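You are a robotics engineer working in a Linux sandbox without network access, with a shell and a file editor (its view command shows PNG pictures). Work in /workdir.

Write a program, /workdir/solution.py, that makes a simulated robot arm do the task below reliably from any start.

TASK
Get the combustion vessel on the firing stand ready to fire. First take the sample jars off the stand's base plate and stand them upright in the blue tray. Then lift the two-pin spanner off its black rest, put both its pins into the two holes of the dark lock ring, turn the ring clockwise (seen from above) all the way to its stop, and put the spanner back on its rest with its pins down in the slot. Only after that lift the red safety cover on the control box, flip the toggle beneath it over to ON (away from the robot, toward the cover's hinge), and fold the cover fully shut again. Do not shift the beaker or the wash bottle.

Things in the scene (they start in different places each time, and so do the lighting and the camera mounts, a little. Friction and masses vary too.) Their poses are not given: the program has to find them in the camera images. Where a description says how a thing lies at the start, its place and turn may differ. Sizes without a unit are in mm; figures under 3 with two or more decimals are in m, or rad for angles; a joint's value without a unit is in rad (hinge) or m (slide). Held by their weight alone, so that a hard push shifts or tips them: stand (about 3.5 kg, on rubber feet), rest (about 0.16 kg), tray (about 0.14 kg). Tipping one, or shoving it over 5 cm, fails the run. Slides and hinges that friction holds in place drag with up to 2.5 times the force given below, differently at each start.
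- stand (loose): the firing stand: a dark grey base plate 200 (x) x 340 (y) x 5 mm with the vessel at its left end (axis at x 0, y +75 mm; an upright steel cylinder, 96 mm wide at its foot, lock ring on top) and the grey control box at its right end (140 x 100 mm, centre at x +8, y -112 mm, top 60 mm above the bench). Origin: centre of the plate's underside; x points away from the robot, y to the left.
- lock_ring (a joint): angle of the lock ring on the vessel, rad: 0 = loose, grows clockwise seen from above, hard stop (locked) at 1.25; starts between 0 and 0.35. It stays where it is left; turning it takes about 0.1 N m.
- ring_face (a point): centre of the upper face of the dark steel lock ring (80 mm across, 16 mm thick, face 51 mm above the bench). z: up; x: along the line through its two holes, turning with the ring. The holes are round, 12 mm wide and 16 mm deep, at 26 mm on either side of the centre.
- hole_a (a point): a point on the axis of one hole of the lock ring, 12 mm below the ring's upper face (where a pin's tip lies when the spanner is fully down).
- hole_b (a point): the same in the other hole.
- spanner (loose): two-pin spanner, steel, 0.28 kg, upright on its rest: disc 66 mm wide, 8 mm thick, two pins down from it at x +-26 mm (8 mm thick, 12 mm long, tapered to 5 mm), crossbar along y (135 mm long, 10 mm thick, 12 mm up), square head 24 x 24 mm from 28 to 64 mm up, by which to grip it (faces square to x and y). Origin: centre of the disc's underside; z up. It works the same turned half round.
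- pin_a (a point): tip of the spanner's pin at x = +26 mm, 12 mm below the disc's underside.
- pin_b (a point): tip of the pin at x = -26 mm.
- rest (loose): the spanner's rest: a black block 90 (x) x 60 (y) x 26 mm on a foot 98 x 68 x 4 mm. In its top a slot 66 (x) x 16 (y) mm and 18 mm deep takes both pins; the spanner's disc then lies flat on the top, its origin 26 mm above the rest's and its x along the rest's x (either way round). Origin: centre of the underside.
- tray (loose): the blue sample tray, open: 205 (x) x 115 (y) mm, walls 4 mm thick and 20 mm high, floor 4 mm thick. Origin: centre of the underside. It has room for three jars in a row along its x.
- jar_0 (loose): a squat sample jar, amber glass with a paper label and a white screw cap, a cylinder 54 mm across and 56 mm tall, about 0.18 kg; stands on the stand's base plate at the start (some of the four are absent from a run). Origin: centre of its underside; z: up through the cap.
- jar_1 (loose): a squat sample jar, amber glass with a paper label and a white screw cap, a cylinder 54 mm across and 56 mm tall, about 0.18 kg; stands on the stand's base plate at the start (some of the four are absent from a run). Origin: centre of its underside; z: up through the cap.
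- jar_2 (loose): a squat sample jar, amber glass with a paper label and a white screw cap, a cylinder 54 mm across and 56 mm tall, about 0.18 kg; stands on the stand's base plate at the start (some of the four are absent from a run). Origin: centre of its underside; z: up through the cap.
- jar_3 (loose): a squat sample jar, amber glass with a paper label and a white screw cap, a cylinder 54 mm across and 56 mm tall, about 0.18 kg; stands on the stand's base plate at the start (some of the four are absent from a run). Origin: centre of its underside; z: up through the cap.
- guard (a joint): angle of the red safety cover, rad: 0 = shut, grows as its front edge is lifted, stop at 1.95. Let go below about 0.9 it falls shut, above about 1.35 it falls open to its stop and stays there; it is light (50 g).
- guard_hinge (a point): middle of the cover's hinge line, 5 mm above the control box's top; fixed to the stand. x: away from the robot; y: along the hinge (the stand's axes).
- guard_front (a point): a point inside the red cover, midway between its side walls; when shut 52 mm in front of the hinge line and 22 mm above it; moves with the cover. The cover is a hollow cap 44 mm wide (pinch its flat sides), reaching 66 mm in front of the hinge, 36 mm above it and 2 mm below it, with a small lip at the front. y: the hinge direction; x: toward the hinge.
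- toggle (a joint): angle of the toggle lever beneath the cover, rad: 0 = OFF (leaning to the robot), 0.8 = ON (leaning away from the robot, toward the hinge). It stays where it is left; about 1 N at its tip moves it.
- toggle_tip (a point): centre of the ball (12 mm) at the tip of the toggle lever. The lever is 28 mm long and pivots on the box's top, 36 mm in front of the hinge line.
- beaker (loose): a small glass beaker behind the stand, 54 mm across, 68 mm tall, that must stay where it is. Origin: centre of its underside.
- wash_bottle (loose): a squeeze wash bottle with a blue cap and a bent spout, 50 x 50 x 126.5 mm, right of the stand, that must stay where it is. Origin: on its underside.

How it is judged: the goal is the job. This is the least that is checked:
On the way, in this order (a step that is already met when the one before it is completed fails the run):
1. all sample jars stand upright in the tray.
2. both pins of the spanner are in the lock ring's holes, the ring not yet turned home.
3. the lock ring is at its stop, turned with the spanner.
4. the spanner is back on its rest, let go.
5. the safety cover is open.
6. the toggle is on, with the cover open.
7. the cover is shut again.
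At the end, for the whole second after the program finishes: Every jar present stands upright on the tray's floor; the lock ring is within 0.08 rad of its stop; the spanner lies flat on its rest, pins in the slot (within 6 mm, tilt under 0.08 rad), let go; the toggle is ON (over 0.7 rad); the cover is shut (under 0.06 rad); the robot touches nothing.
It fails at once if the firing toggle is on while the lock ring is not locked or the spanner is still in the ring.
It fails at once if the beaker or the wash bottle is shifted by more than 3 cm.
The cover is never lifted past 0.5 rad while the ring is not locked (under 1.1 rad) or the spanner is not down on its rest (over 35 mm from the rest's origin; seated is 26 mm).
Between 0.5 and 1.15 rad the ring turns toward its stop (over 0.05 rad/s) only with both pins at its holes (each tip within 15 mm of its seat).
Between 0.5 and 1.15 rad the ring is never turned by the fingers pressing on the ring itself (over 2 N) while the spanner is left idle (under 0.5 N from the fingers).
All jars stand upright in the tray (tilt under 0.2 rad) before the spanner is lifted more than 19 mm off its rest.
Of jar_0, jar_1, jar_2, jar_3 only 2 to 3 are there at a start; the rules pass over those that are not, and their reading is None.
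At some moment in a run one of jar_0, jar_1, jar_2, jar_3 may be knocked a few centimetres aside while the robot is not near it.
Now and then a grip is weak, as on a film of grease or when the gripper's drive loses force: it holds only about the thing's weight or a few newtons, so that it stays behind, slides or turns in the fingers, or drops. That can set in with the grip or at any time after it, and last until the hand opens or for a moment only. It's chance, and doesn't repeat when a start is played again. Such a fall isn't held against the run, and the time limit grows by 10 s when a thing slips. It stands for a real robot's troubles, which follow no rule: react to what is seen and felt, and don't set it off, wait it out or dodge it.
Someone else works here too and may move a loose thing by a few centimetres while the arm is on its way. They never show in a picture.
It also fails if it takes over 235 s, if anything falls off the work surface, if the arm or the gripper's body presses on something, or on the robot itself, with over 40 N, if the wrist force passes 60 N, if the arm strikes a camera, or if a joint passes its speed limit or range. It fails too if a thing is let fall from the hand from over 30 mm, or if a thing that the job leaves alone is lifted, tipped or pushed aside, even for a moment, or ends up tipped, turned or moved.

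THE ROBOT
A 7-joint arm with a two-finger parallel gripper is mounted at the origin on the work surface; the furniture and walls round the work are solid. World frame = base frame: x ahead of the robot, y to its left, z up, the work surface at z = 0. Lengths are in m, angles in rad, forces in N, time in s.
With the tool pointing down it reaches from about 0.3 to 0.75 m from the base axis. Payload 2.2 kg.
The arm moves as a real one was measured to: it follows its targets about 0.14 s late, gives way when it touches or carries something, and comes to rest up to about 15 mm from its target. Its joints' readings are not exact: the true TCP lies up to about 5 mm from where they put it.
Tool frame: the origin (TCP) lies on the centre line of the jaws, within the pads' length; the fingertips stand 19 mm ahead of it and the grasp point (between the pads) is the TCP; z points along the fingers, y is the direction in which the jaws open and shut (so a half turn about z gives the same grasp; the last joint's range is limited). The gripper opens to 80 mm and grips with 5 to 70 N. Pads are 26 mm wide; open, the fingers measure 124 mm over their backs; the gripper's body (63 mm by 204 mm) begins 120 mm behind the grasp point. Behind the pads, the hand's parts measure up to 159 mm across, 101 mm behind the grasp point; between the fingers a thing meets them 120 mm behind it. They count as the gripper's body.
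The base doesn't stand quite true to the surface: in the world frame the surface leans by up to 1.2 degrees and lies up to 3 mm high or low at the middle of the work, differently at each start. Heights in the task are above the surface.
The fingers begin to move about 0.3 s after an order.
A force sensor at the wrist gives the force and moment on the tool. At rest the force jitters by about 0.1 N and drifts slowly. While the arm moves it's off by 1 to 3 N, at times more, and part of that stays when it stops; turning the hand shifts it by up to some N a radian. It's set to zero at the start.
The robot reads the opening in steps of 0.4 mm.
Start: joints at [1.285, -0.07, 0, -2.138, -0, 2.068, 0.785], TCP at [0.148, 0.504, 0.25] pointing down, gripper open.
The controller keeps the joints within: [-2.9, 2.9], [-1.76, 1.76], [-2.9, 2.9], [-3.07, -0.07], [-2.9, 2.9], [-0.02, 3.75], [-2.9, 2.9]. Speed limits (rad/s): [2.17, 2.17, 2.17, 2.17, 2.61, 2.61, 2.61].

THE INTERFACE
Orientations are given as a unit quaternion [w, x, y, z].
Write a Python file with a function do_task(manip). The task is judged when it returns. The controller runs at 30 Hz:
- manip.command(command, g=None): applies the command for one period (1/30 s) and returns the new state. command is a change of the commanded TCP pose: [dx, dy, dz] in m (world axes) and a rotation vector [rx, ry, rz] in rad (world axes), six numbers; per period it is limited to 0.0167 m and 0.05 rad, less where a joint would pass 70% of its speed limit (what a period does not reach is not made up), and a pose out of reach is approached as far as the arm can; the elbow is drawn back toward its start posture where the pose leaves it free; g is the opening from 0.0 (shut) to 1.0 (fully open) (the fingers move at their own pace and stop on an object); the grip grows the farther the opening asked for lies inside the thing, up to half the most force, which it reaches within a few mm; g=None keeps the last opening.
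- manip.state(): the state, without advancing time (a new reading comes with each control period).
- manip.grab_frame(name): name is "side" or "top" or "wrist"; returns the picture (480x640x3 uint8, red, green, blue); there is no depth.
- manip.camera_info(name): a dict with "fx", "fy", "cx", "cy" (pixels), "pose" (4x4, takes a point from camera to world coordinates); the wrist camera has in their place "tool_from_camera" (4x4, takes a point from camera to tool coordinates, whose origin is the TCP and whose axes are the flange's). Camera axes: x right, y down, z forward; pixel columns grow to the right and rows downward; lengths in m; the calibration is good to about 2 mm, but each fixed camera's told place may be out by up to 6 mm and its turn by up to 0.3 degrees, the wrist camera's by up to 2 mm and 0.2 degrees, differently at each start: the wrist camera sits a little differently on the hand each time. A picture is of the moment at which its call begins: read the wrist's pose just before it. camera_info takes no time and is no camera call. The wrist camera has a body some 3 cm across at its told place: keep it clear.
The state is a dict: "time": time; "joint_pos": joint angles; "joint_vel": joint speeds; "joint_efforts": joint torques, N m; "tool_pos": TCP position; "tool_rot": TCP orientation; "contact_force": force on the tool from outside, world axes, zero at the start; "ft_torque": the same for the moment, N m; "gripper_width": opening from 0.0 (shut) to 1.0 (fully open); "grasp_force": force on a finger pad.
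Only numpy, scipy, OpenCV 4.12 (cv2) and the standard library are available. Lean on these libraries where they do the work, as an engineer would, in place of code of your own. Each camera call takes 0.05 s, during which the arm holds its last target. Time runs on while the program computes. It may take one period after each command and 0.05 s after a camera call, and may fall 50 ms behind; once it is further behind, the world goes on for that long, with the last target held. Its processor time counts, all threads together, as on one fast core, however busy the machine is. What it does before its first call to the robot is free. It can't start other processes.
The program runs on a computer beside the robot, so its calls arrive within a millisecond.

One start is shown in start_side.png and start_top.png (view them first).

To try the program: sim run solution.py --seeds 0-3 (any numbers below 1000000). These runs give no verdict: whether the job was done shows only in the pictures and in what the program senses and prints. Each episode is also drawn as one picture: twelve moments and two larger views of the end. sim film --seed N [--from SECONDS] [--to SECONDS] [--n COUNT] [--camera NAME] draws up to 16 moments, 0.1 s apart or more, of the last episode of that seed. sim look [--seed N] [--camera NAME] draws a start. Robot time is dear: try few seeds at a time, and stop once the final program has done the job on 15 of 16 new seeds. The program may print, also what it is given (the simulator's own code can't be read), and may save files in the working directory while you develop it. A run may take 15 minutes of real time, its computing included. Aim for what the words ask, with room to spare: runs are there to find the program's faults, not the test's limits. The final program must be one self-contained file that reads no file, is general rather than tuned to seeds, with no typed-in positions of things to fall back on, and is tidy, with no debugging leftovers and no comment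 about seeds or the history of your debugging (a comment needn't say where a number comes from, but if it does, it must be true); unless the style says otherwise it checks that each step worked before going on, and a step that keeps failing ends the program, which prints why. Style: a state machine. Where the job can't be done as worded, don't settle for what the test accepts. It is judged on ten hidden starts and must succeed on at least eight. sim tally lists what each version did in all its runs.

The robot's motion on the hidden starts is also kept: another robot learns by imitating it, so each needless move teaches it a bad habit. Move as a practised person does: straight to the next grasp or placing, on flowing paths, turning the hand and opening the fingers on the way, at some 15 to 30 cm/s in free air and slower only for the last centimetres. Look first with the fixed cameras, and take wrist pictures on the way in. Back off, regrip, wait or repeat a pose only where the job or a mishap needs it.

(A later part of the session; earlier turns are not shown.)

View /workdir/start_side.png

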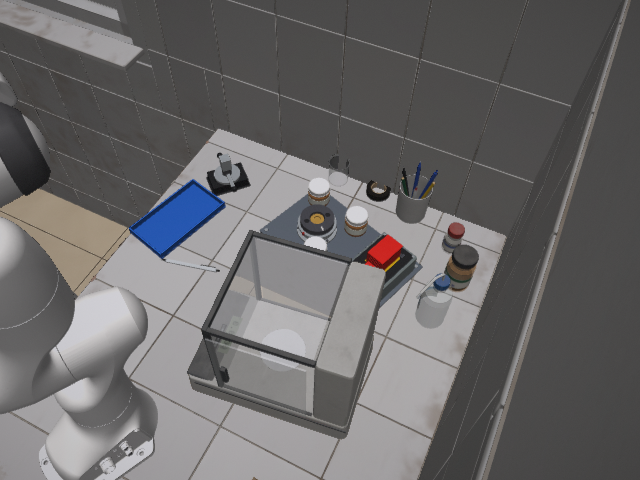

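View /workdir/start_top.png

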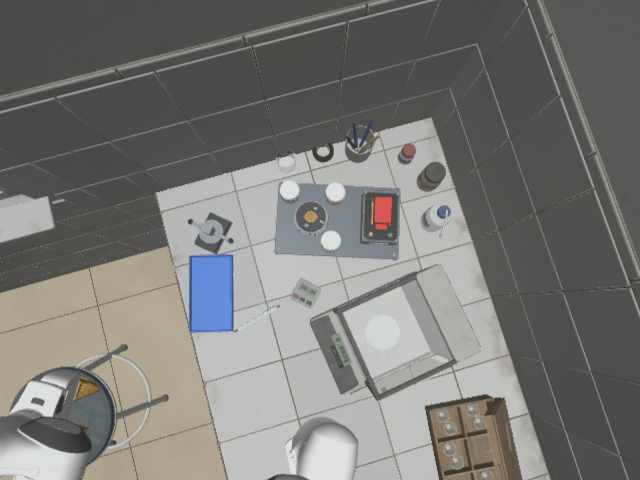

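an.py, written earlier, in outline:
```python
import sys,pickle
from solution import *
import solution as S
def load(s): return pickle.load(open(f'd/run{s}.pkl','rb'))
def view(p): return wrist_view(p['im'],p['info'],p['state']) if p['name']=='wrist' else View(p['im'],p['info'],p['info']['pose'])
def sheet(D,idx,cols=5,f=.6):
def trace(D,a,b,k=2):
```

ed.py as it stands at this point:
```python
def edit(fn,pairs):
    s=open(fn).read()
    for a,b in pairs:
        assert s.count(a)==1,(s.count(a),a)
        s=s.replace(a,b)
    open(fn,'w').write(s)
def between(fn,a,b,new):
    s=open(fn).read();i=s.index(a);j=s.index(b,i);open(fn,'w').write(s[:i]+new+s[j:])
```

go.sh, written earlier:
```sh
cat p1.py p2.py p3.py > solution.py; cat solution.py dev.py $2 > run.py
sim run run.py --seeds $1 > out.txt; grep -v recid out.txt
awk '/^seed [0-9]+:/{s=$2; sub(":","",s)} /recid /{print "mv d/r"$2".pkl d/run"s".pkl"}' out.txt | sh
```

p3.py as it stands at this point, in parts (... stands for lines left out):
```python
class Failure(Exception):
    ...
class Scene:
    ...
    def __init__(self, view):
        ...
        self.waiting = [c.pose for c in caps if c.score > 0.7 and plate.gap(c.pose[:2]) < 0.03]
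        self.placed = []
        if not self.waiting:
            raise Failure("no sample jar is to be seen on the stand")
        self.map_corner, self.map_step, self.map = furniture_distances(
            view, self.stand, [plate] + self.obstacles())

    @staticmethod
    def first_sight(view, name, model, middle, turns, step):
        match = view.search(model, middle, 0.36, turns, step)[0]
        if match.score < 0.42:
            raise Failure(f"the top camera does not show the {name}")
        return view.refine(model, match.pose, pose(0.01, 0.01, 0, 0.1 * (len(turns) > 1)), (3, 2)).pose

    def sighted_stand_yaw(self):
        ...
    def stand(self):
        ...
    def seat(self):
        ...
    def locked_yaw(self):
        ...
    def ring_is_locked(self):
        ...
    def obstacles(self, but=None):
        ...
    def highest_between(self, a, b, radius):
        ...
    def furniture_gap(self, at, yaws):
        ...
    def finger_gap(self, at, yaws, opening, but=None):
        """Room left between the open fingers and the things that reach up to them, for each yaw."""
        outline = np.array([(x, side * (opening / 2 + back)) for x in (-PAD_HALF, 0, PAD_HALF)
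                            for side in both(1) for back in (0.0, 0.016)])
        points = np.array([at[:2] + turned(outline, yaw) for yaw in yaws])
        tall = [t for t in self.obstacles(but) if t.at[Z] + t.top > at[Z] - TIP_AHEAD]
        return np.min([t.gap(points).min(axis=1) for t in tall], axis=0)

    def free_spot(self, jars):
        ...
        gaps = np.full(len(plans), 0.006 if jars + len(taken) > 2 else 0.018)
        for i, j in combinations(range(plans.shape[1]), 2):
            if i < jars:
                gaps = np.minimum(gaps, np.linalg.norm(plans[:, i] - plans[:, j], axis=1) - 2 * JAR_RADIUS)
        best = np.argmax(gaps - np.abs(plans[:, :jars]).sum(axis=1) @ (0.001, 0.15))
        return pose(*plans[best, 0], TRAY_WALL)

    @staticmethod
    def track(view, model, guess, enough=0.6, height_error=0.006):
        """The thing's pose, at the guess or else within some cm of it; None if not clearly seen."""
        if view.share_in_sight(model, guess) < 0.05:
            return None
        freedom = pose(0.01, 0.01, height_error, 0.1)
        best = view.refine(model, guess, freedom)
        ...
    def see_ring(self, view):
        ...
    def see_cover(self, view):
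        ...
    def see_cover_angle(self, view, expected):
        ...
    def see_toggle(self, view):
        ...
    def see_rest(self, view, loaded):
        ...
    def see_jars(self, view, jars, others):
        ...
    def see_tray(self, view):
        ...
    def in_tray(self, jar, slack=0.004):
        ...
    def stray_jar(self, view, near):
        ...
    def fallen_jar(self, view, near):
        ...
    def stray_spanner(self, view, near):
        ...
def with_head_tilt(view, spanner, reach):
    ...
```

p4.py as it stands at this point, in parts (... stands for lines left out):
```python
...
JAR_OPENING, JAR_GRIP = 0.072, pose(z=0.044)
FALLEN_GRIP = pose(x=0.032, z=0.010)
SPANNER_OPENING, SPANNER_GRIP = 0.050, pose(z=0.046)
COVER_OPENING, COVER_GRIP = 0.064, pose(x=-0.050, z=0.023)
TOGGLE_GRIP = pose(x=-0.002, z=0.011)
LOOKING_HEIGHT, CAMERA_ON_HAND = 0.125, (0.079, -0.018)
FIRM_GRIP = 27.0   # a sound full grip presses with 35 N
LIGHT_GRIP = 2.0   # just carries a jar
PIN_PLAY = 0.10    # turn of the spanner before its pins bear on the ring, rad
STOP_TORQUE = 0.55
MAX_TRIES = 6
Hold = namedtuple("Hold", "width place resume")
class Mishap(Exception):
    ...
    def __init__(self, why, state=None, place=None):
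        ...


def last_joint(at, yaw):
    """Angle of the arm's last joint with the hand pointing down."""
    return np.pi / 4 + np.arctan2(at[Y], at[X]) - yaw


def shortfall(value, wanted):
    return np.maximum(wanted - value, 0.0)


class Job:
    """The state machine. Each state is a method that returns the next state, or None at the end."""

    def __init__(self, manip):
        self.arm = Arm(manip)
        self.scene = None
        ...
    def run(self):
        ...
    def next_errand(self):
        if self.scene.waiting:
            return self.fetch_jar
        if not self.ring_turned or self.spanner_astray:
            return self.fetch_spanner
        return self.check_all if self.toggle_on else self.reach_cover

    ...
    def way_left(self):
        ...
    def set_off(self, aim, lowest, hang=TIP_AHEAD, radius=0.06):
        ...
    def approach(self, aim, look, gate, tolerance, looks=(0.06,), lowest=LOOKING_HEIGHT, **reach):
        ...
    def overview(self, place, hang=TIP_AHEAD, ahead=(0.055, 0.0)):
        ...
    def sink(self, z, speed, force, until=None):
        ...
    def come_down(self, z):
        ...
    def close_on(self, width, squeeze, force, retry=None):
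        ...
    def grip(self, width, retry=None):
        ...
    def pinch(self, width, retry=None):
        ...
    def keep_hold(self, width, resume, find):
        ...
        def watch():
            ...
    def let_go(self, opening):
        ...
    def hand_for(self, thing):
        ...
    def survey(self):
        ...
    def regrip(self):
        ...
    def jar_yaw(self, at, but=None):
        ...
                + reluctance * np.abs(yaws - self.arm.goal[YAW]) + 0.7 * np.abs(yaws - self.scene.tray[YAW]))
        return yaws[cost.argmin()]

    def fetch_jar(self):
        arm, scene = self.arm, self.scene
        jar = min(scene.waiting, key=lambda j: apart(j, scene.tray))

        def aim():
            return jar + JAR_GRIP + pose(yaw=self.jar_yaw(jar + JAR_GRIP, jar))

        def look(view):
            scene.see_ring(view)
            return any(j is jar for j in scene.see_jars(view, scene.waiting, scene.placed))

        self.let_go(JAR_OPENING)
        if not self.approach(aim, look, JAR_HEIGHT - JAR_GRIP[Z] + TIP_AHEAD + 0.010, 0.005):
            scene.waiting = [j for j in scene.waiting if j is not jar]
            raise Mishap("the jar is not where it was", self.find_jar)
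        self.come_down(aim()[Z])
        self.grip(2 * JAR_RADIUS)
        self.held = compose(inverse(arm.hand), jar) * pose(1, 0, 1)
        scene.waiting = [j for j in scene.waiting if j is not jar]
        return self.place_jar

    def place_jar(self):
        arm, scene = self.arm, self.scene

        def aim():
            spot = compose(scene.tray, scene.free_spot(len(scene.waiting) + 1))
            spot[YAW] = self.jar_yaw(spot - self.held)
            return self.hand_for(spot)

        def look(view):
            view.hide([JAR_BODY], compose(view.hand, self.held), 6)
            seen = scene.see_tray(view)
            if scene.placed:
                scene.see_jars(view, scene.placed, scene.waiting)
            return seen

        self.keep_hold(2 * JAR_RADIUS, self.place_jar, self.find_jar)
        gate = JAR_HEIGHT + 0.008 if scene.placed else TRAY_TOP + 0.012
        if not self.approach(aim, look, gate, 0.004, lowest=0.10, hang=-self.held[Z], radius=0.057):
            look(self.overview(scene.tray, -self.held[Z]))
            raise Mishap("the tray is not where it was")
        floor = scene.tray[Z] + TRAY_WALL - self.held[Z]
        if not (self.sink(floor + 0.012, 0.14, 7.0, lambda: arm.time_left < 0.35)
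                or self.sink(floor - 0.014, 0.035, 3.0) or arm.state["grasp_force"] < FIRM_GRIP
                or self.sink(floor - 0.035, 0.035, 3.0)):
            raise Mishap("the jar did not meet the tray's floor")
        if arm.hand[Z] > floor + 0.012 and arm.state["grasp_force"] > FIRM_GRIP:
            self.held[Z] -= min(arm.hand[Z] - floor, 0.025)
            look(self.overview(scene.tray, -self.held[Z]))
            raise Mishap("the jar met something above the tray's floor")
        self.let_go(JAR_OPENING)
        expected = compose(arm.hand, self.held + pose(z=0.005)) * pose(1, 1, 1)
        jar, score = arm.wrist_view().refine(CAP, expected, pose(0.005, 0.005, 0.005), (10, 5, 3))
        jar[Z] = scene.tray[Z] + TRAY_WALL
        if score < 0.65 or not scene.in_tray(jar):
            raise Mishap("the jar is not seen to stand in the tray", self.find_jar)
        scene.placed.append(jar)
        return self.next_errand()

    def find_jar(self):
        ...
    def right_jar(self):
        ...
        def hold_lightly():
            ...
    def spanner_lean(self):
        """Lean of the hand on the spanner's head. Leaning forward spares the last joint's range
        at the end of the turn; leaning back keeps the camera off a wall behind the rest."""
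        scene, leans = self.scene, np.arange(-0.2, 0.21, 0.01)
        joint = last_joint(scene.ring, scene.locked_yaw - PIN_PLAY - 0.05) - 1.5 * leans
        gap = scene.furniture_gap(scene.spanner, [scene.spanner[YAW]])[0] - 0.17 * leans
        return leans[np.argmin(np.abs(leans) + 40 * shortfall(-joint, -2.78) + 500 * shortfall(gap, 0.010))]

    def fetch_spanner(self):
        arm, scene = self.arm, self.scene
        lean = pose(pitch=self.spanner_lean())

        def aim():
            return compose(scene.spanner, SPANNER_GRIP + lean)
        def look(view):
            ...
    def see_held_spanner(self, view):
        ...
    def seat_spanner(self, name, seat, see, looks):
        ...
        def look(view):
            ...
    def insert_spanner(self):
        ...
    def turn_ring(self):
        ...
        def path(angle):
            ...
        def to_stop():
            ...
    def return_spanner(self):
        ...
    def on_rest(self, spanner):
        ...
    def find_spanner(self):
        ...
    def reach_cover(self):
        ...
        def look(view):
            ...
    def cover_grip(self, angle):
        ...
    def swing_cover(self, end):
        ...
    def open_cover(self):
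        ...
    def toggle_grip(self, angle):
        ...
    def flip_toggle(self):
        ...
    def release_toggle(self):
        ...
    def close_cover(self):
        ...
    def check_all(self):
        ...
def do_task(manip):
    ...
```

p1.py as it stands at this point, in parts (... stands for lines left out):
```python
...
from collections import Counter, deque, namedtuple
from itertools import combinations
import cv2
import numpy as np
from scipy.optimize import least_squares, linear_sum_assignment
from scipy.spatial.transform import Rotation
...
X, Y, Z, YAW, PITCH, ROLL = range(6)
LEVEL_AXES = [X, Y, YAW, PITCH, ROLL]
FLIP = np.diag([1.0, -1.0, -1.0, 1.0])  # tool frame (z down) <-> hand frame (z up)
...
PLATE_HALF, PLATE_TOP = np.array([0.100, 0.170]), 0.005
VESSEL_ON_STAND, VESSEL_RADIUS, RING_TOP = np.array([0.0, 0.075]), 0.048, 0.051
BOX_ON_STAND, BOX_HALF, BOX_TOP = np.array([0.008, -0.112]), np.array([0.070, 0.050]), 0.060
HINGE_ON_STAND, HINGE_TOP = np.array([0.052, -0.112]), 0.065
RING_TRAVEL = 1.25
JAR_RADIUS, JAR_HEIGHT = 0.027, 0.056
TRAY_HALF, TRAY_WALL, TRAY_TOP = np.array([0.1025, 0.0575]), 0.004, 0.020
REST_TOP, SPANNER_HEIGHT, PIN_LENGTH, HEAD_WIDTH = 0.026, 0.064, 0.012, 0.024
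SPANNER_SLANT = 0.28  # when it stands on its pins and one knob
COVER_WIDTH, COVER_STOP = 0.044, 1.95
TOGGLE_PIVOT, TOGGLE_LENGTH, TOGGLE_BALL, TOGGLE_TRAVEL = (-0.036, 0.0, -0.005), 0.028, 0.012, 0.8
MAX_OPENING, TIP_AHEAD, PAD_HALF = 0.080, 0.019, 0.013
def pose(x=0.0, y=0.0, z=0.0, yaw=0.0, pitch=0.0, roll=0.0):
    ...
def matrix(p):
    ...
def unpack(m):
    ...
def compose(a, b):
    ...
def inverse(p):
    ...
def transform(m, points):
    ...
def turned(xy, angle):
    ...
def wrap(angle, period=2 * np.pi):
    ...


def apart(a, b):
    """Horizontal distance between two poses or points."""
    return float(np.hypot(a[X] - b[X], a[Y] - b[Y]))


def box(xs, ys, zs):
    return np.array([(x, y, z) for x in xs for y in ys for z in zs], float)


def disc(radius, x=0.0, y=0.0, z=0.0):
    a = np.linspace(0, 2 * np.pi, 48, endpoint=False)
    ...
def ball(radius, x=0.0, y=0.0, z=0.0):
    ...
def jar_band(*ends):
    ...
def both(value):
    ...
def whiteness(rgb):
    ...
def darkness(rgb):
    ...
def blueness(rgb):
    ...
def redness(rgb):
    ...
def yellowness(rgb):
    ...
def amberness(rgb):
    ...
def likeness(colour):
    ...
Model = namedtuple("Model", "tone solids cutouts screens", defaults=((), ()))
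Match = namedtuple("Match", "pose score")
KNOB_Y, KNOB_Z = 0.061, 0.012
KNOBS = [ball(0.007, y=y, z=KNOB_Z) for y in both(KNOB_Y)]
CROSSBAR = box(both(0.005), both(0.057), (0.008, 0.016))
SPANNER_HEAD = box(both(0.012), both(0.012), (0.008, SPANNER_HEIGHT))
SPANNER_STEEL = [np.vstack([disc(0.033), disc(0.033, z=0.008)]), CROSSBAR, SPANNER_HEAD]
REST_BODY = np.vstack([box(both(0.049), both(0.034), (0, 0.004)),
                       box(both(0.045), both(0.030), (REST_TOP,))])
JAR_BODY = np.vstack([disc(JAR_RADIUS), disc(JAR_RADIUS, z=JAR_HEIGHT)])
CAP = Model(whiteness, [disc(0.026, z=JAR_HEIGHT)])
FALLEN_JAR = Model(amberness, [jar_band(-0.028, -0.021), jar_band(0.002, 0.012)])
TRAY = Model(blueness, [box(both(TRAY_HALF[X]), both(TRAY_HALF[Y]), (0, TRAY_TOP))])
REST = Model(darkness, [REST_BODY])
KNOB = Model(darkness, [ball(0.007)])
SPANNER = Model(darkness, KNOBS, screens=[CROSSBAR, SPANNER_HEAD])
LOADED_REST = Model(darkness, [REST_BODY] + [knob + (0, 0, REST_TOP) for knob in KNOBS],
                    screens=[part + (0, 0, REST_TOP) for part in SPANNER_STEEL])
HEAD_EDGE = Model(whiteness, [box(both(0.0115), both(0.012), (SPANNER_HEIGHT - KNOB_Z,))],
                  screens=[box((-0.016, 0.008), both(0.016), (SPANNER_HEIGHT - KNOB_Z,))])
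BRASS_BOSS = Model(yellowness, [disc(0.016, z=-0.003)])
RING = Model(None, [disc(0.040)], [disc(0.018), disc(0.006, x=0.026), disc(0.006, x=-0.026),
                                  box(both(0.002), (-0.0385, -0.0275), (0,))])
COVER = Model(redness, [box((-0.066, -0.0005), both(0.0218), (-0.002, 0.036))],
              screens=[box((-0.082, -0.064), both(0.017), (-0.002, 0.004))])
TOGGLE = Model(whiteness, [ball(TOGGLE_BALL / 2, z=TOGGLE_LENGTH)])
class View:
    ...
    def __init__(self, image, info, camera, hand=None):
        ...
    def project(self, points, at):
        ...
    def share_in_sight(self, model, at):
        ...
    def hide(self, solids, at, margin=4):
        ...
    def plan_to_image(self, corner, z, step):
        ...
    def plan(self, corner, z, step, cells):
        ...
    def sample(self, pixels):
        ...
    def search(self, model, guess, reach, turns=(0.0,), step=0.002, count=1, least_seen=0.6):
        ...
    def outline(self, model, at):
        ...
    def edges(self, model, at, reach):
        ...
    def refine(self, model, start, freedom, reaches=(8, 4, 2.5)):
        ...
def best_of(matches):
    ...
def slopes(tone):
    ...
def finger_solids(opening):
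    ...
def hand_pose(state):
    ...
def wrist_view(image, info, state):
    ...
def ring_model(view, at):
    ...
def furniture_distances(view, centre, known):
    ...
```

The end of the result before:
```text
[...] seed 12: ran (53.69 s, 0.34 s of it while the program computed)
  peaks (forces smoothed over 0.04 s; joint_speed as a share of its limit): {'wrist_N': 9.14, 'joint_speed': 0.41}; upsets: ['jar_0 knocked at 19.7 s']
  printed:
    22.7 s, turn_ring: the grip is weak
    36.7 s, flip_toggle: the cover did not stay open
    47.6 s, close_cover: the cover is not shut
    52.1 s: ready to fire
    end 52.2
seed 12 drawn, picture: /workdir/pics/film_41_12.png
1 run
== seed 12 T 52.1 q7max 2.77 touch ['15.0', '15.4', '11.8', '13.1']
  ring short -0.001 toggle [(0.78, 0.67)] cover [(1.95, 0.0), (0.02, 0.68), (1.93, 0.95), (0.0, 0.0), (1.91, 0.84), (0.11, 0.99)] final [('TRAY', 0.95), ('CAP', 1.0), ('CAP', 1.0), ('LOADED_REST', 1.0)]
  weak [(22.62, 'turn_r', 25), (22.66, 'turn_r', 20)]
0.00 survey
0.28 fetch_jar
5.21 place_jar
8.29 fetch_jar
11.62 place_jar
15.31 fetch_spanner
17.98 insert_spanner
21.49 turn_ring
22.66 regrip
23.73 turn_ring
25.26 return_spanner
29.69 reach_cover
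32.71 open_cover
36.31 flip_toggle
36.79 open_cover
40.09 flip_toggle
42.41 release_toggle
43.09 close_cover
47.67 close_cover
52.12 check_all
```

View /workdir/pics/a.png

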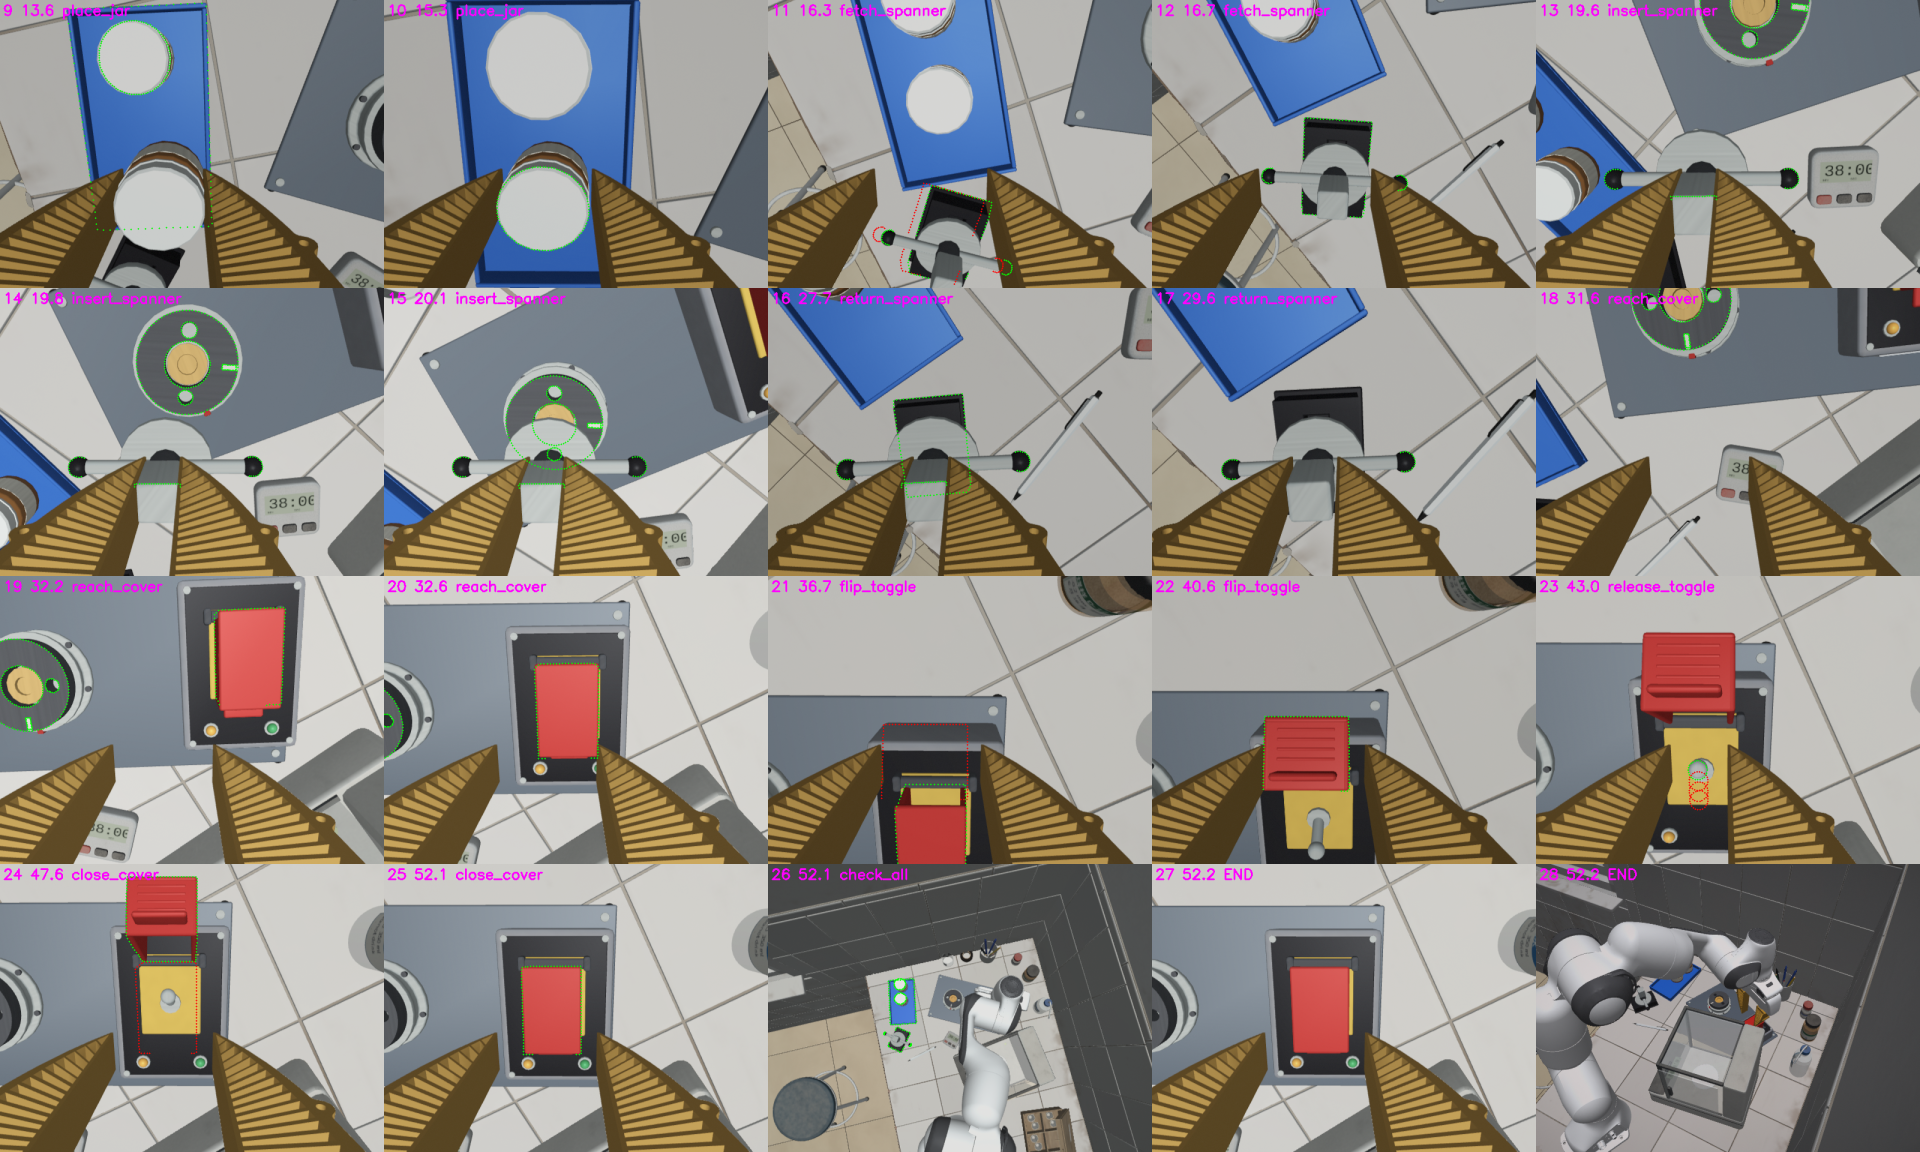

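```bash
cd /workdir && cat g.py | head -20; python3 -c "
from an import *
rows=[]
for s in (11,9,8,7):
  A=pickle.load(open(f'd/s{s}.pkl','rb'));D=load(s);p=D['pics'][-1]
  a=A['side'];a=a[0] if isinstance(a,(tuple,list)) else a
  if isinstance(a,dict): a=a['im']
  v=view(p);h=[f for q in D['pics'] for f in q['fits'] if f[0]=='COVER'][-1][1]
  c=v.project(np.array([[-.03,0,.02]]),h)[0].astype(int)
  cr=lambda im: cv2.resize(im[c[1]-30:c[1]+30,c[0]-35:c[0]+35,::-1],None,fx=6,fy=6,interpolation=cv2.INTER_NEAREST)
  rows.append(np.vstack([cr(a),cr(p['im']),cv2.absdiff(cr(a),cr(p['im']))*2]))
cv2.imwrite('pics/a.png',np.hstack(rows))
"
```

View /workdir/pics/a.png

```text
import pickle,cv2,numpy as np
def L(i): return pickle.load(open(f'd/s{i}.pkl','rb'))
def ray(ci,uv):
    T=ci['pose']; d=T[:3,:3]@np.array([(uv[0]-ci['cx'])/ci['fx'],(uv[1]-ci['cy'])/ci['fy'],1]); return T[:3,3],d/np.linalg.norm(d)
def onz(ci,uv,z):
    o,d=ray(ci,uv); return o+d*(z-o[2])/d[2]
def tri(rs):
    A=sum(np.eye(3)-np.outer(d,d) for o,d in rs); b=sum((np.eye(3)-np.outer(d,d))@o for o,d in rs); p=np.linalg.solve(A,b)
    return p,[np.linalg.norm(np.cross(p-o,d)) for o,d in rs]
```

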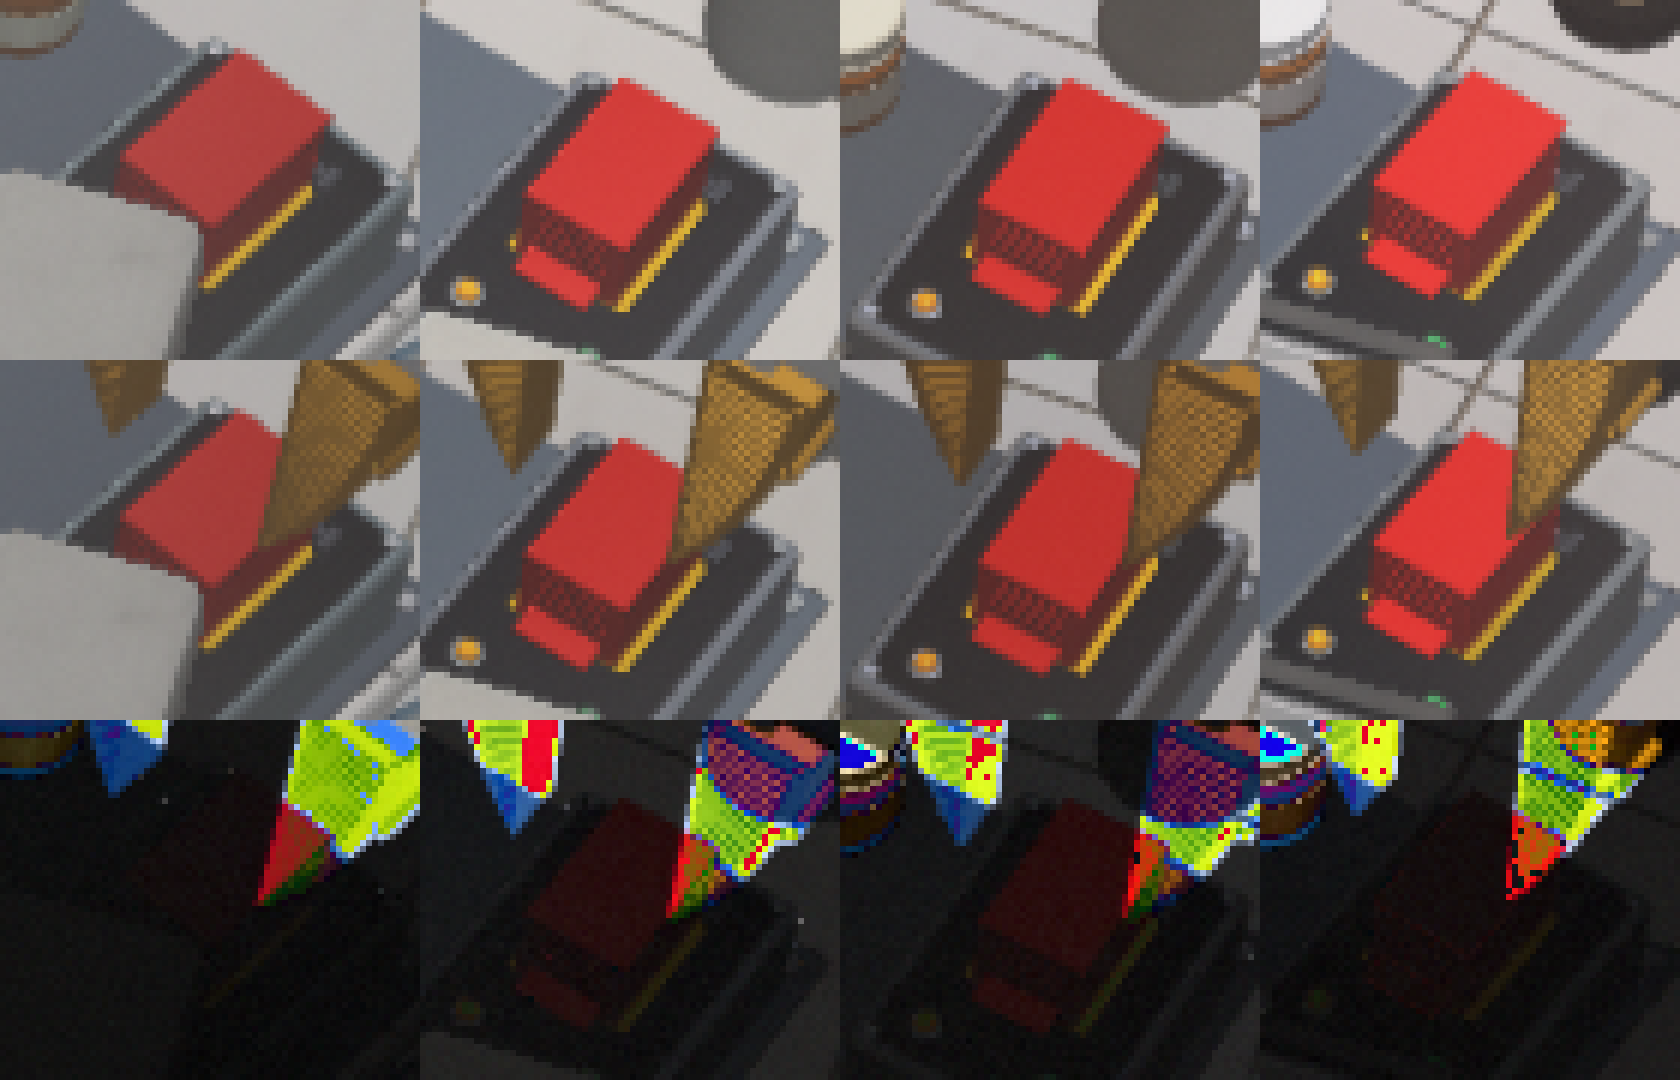

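```bash
cd /workdir && python3 -c "
from an import *
plot(load(14))"; awk 'length>110{print FILENAME": "FNR": "length}' solution.py; python3 -m pyflakes solution.py 2>&1 | head; python3 - <<'EOF'
import re,collections
s=open('/workdir/solution.py').read()
c=collections.Counter(re.findall(r'[A-Za-z_][A-Za-z_0-9]*',s))
import ast
t=ast.parse(s);d=set()
for n in ast.walk(t):
    if isinstance(n,(ast.FunctionDef,ast.ClassDef)): d.add(n.name)
    if isinstance(n,ast.Name) and isinstance(n.ctx,ast.Store): d.add(n.id)
    if isinstance(n,ast.Attribute) and isinstance(n.ctx,ast.Store): d.add(n.attr)
print([x for x in d if c[x]==1])
EOF
```

View /workdir/pics/b.png

```text
solution.py: 917: 111
['do_task']
```

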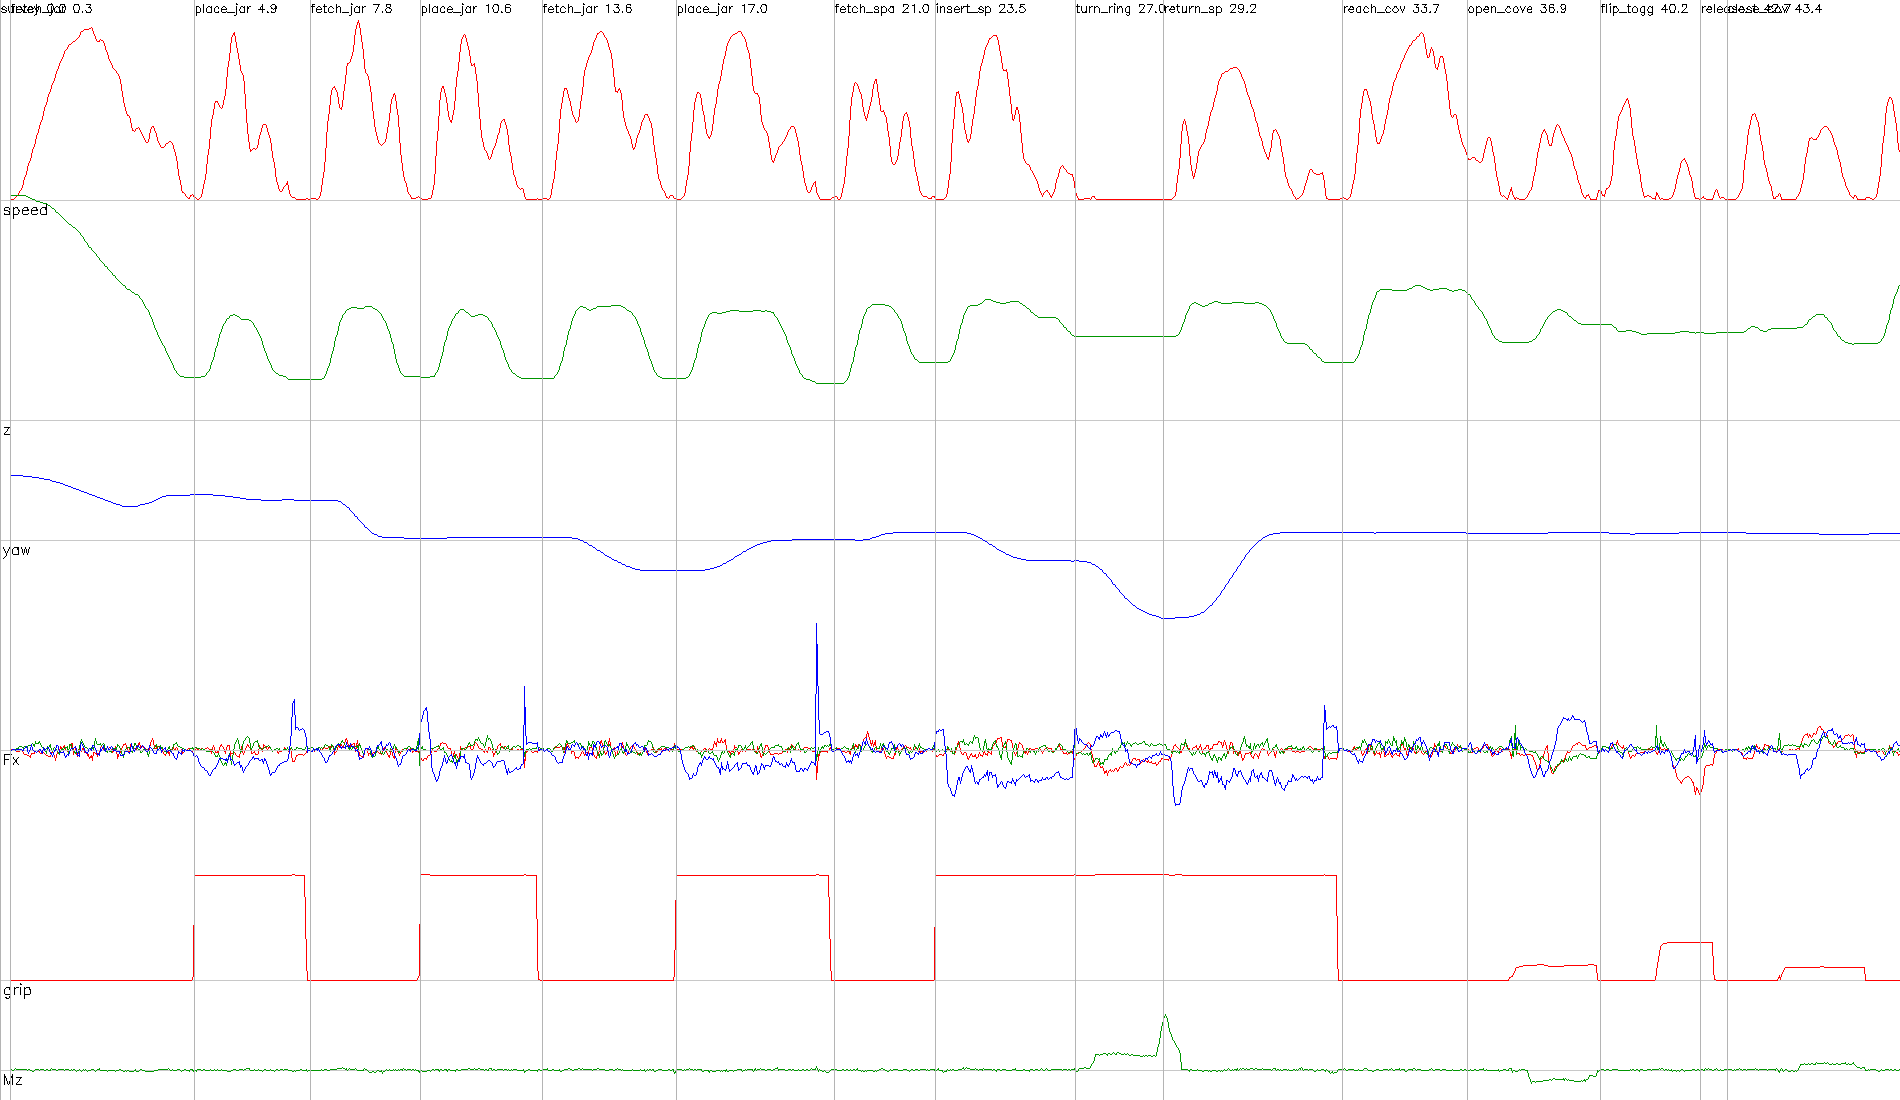

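```bash
cd /workdir && cat > e14.py <<'EOF'
from ed import *
edit('p3.py',[('''    @staticmethod
    def track(''','''    def sidestep(self, spot):
        """The least offset from a spot in the tray at which a jar comes down clear of the others."""
        steps = 0.002 * np.arange(-15, 16)
        offsets = box(steps, steps, (0,))[:, :2]
        cost = np.hypot(*offsets.T)
        for jar in self.placed:
            cost += 10 * shortfall(np.hypot(*((spot - jar)[:2] + offsets).T), 2 * JAR_RADIUS + 0.004)
        return pose(*offsets[cost.argmin()])

    @staticmethod
    def track('''),
('''        return np.min([t.gap(points).min(axis=1) for t in tall], axis=0)
''','''        behind_stand = Obstacle(compose(self.stand, pose(x=PLATE_HALF[X] + 0.1)), (0.065, PLATE_HALF[Y]), 0, 0)
        return np.min([t.gap(points).min(axis=1) for t in tall + [behind_stand]], axis=0)
'''),
('''        """Room left between the open fingers and the things that reach up to them, for each yaw."""
''','''        """Room left between the open fingers and the things that reach up to them, for each yaw.

        The strip behind the stand, where the glass beaker is hard to see, counts as taken.
        """
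''')])
edit('p4.py',[('''def shortfall(value, wanted):
    return np.maximum(wanted - value, 0.0)


''',''),
('''        def aim():
            spot = compose(scene.tray, scene.free_spot(len(scene.waiting) + 1))
            spot[YAW] = self.jar_yaw(spot - self.held)
            return self.hand_for(spot)
''','''        def aim():
            nonlocal aside
            spot = compose(scene.tray, scene.free_spot(len(scene.waiting) + 1))
            spot[YAW] = self.jar_yaw(spot - self.held)
            aside = scene.sidestep(spot)
            return self.hand_for(spot + aside)
'''),
('''    def place_jar(self):
        arm, scene = self.arm, self.scene
''','''    def place_jar(self):
        """Stand the jar in the tray, easing its neighbours aside if a knock has left too little room."""
        arm, scene, aside = self.arm, self.scene, pose()
'''),
('''        if not (self.sink(floor + 0.012, 0.14''','''        if aside.any() and not self.sink(floor + TRAY_TOP + 0.004, 0.10, 7.0, lambda: arm.time_left < 0.2):
            arm.move(arm.goal - aside, [X, Y], speed=0.04)
            arm.run(grace=0.2)
        if not (self.sink(floor + 0.012, 0.14''')])
edit('p1.py',[('''def box(xs''','''def shortfall(value, wanted):
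    return np.maximum(wanted - value, 0.0)


def box(xs''')])
EOF
python3 e14.py
cat > hc.py <<'EOF'
_fs=Scene.free_spot
Scene.free_spot=lambda s,n: pose(-.024,0,TRAY_WALL) if len(s.placed)==1 else _fs(s,n)
_ss=Scene.sidestep
def _s(s,sp):
    x=_ss(s,sp)
    if x.any(): print('aside',x[:2],compose(inverse(s.tray),sp)[:2])
    return x
Scene.sidestep=_s
def HOOK(r,g):
    if r.name=='fetch_spanner' and r.job.arm.hand[Z]>.11: raise Failure('test over')
    return g
EOF
sh go.sh 14 hc.py;python3 an.py 14 | grep -v -e '\]$' -e '\] [01]\.'; python3 -c "
from an import *
D=load(14);sheet(D,range(len(D['pics']))[-10:]);T=D['log'][-1]['time'];trace(D,T-3.5,T-.5,4)"
```

View /workdir/pics/a.png

```text
seed 14: ran (26.63 s, 0.32 s of it while the program computed)
  peaks (forces smoothed over 0.04 s; joint_speed as a share of its limit): {'wrist_N': 5.74, 'joint_speed': 0.41}
  printed:
    5.2 s, place_jar: the grip is weak
    9.1 s, place_jar: the jar is not seen to stand in the tray
    aside [0.002 0.016] [0.016 0.02 ]
    aside [0.002 0.016] [0.016 0.02 ]
    aside [0.002 0.016] [0.016 0.02 ]
    aside [0.002 0.016] [0.016 0.02 ]
    aside [0.002 0.016] [0.016 0.02 ]
    aside [0.002 0.016] [0.016 0.02 ]
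    Stopped: test over
    end 25.2
seed 14 drawn, picture: /workdir/pics/film_42_14.png
1 run
0.00 survey
0.32 fetch_jar
5.00 place_jar
5.20 regrip
6.27 place_jar
9.12 find_jar
10.63 fetch_jar
12.90 place_jar
15.95 fetch_jar
19.35 place_jar
24.53 fetch_spanner
21.75 place_ja 0 [560.1 325.1 123.2 -35.4  -2.6   0.5] [-1.5 10.  -7.2 30.5  2.6 -0.5] [ 0.3  1.5 -1.4] -0.00 w50.4 g44.0 F35.0
21.88 place_ja 0 [557.1 332.6 117.1 -21.4   2.5  -3.1] [  1.1   4.9 -12.1  21.4  -2.5   3.1] [-0.3  0.5 -1.7] -0.01 w50.4 g44.0 F35.0
22.02 place_ja 0 [557.3 335.6 107.5 -14.1   6.9  -4.1] [  1.2   1.5 -16.3  14.1  -6.9   4.1] [-0.1  0.3 -1.6] 0.01 w50.4 g44.0 F35.0
22.15 place_ja 0 [560.2 337.2  94.4  -8.7   3.    0.8] [ -1.8  -0.1 -16.3   8.7  -3.   -0.8] [ 0.2  0.  -2. ] 0.01 w50.4 g44.0 F35.0
22.28 place_ja 0 [561.3 337.7  80.   -5.6   2.3   0.7] [ -2.8  -0.6 -12.2   5.6  -2.3  -0.7] [-0.1 -0.3 -2.3] -0.00 w50.4 g44.0 F35.0
22.42 place_ja 0 [560.  338.   68.8  -2.3   1.8  -0.6] [-1.7 -2.9 -4.8  2.3 -1.8  0.6] [-0.3  0.7 -2.4] 0.01 w50.4 g44.0 F35.0
22.55 place_ja 0 [559.  336.   63.7   0.8  -0.1  -2.3] [-1.3 -5.2  0.2 -0.8  0.1  2.3] [ 0.3  0.4 -2.4] -0.01 w50.4 g44.0 F35.0
22.68 place_ja 0 [560.2 332.4  61.9   2.1  -2.6  -3.8] [-3.1 -6.7  2.1 -2.1  2.6  3.8] [ 0.1  0.9 -1.9] 0.00 w50.4 g44.0 F35.0
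22.82 place_ja 0 [559.7 327.7  61.9   3.4  -4.2  -6.6] [-3.1 -5.7  2.1 -3.4  4.2  6.6] [ 0.1  0.5 -2.3] 0.01 w50.4 g44.0 F35.0
22.95 place_ja 0 [558.1 323.1  64.2   3.6  -5.8  -8.4] [-1.6 -2.  -0.3 -3.6  5.8  8.4] [ 0.1  0.6 -2.1] 0.01 w50.4 g44.0 F35.0
23.08 place_ja 0 [556.5 320.4  65.4   1.5  -4.4  -5.8] [-0.   0.7 -1.5 -1.5  4.4  5.8] [ 0.2  0.3 -1.8] -0.01 w50.4 g44.0 F35.0
23.22 place_ja 0 [555.7 320.   64.7   0.1  -1.9  -2.8] [ 0.8  1.1 -1.2 -0.1  1.9  2.8] [ 0.3  0.4 -2.2] 0.00 w50.4 g44.0 F35.0
23.35 place_ja 0 [555.4 320.4  64.6  -0.1  -0.4  -0.5] [ 1.1  0.8 -4.8  0.1  0.4  0.5] [ 0.3  0.3 -1.8] 0.01 w50.4 g44.0 F35.0
23.48 place_ja 0 [555.4 320.2  63.6  -0.3  -0.7   0.9] [ 1.1  0.9 -9.7  0.3  0.7 -0.9] [-0.   0.2 -1.2] -0.00 w50.4 g44.0 F35.0
23.62 place_ja 0 [555.5 320.2  57.8  -0.5  -0.2   1.4] [ 1.   0.9 -8.8  0.5  0.2 -1.4] [ 0.5 -0.1 -2. ] -0.00 w50.4 g44.0 F35.0
23.75 place_ja 0 [555.2 320.3  49.9  -0.2   1.1   0.7] [ 1.3  0.8 -4.4  0.2 -1.1 -0.7] [ 0.7  0.4 -2.3] -0.00 w50.4 g44.0 F35.0
23.88 place_ja 0 [554.9 320.4  45.2   0.6   1.8  -0.9] [ 1.6  0.7 -4.  -0.6 -1.8  0.9] [-0.  -0.  -1.8] 0.01 w50.4 g44.0 F35.0
24.02 place_ja 0 [555.5 320.9  43.    0.2   0.8  -0.8] [ 1.   0.2 -6.4 -0.2 -0.8  0.8] [-0.2  0.1 -1.9] 0.00 w50.4 g44.0 F35.0
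24.15 place_ja 1 [557.1 321.7  41.6  -0.5  -2.6   1.1] [-1.  -0.5 -0.4  0.5  2.6 -1.1] [-0.1  0.2 -2.1] -0.01 w50.4 g72.0 F35.0
24.28 place_ja 1 [557.1 321.9  41.7  -0.5  -2.6   1.6] [-1.1 -0.7 -0.4  0.5  2.6 -1.6] [-0.   0.1 -2.1] 0.01 w50.4 g72.0 F35.0
24.42 place_ja 1 [557.1 321.9  41.6  -0.5  -2.5   1.5] [-1.1 -0.6 -0.4  0.5  2.5 -1.5] [ 0.   0.2 -1.7] -0.00 w51.9 g72.0 F11.5
24.60 fetch_sp 1 [558.2 322.6  42.6  -0.5  -4.5   2.7] [-2.1 -1.4  0.4  0.5  4.5 -2.7] [0.  0.2 0.1] -0.01 w67.8 g72.0 F0.0
24.73 fetch_sp 1 [558.7 322.9  43.1  -0.5  -5.5   3.6] [-2.7 -1.7 10.9  0.5  5.5 -3.6] [-0.6 -0.1 -0.5] -0.00 w71.8 g72.0 F0.0
```

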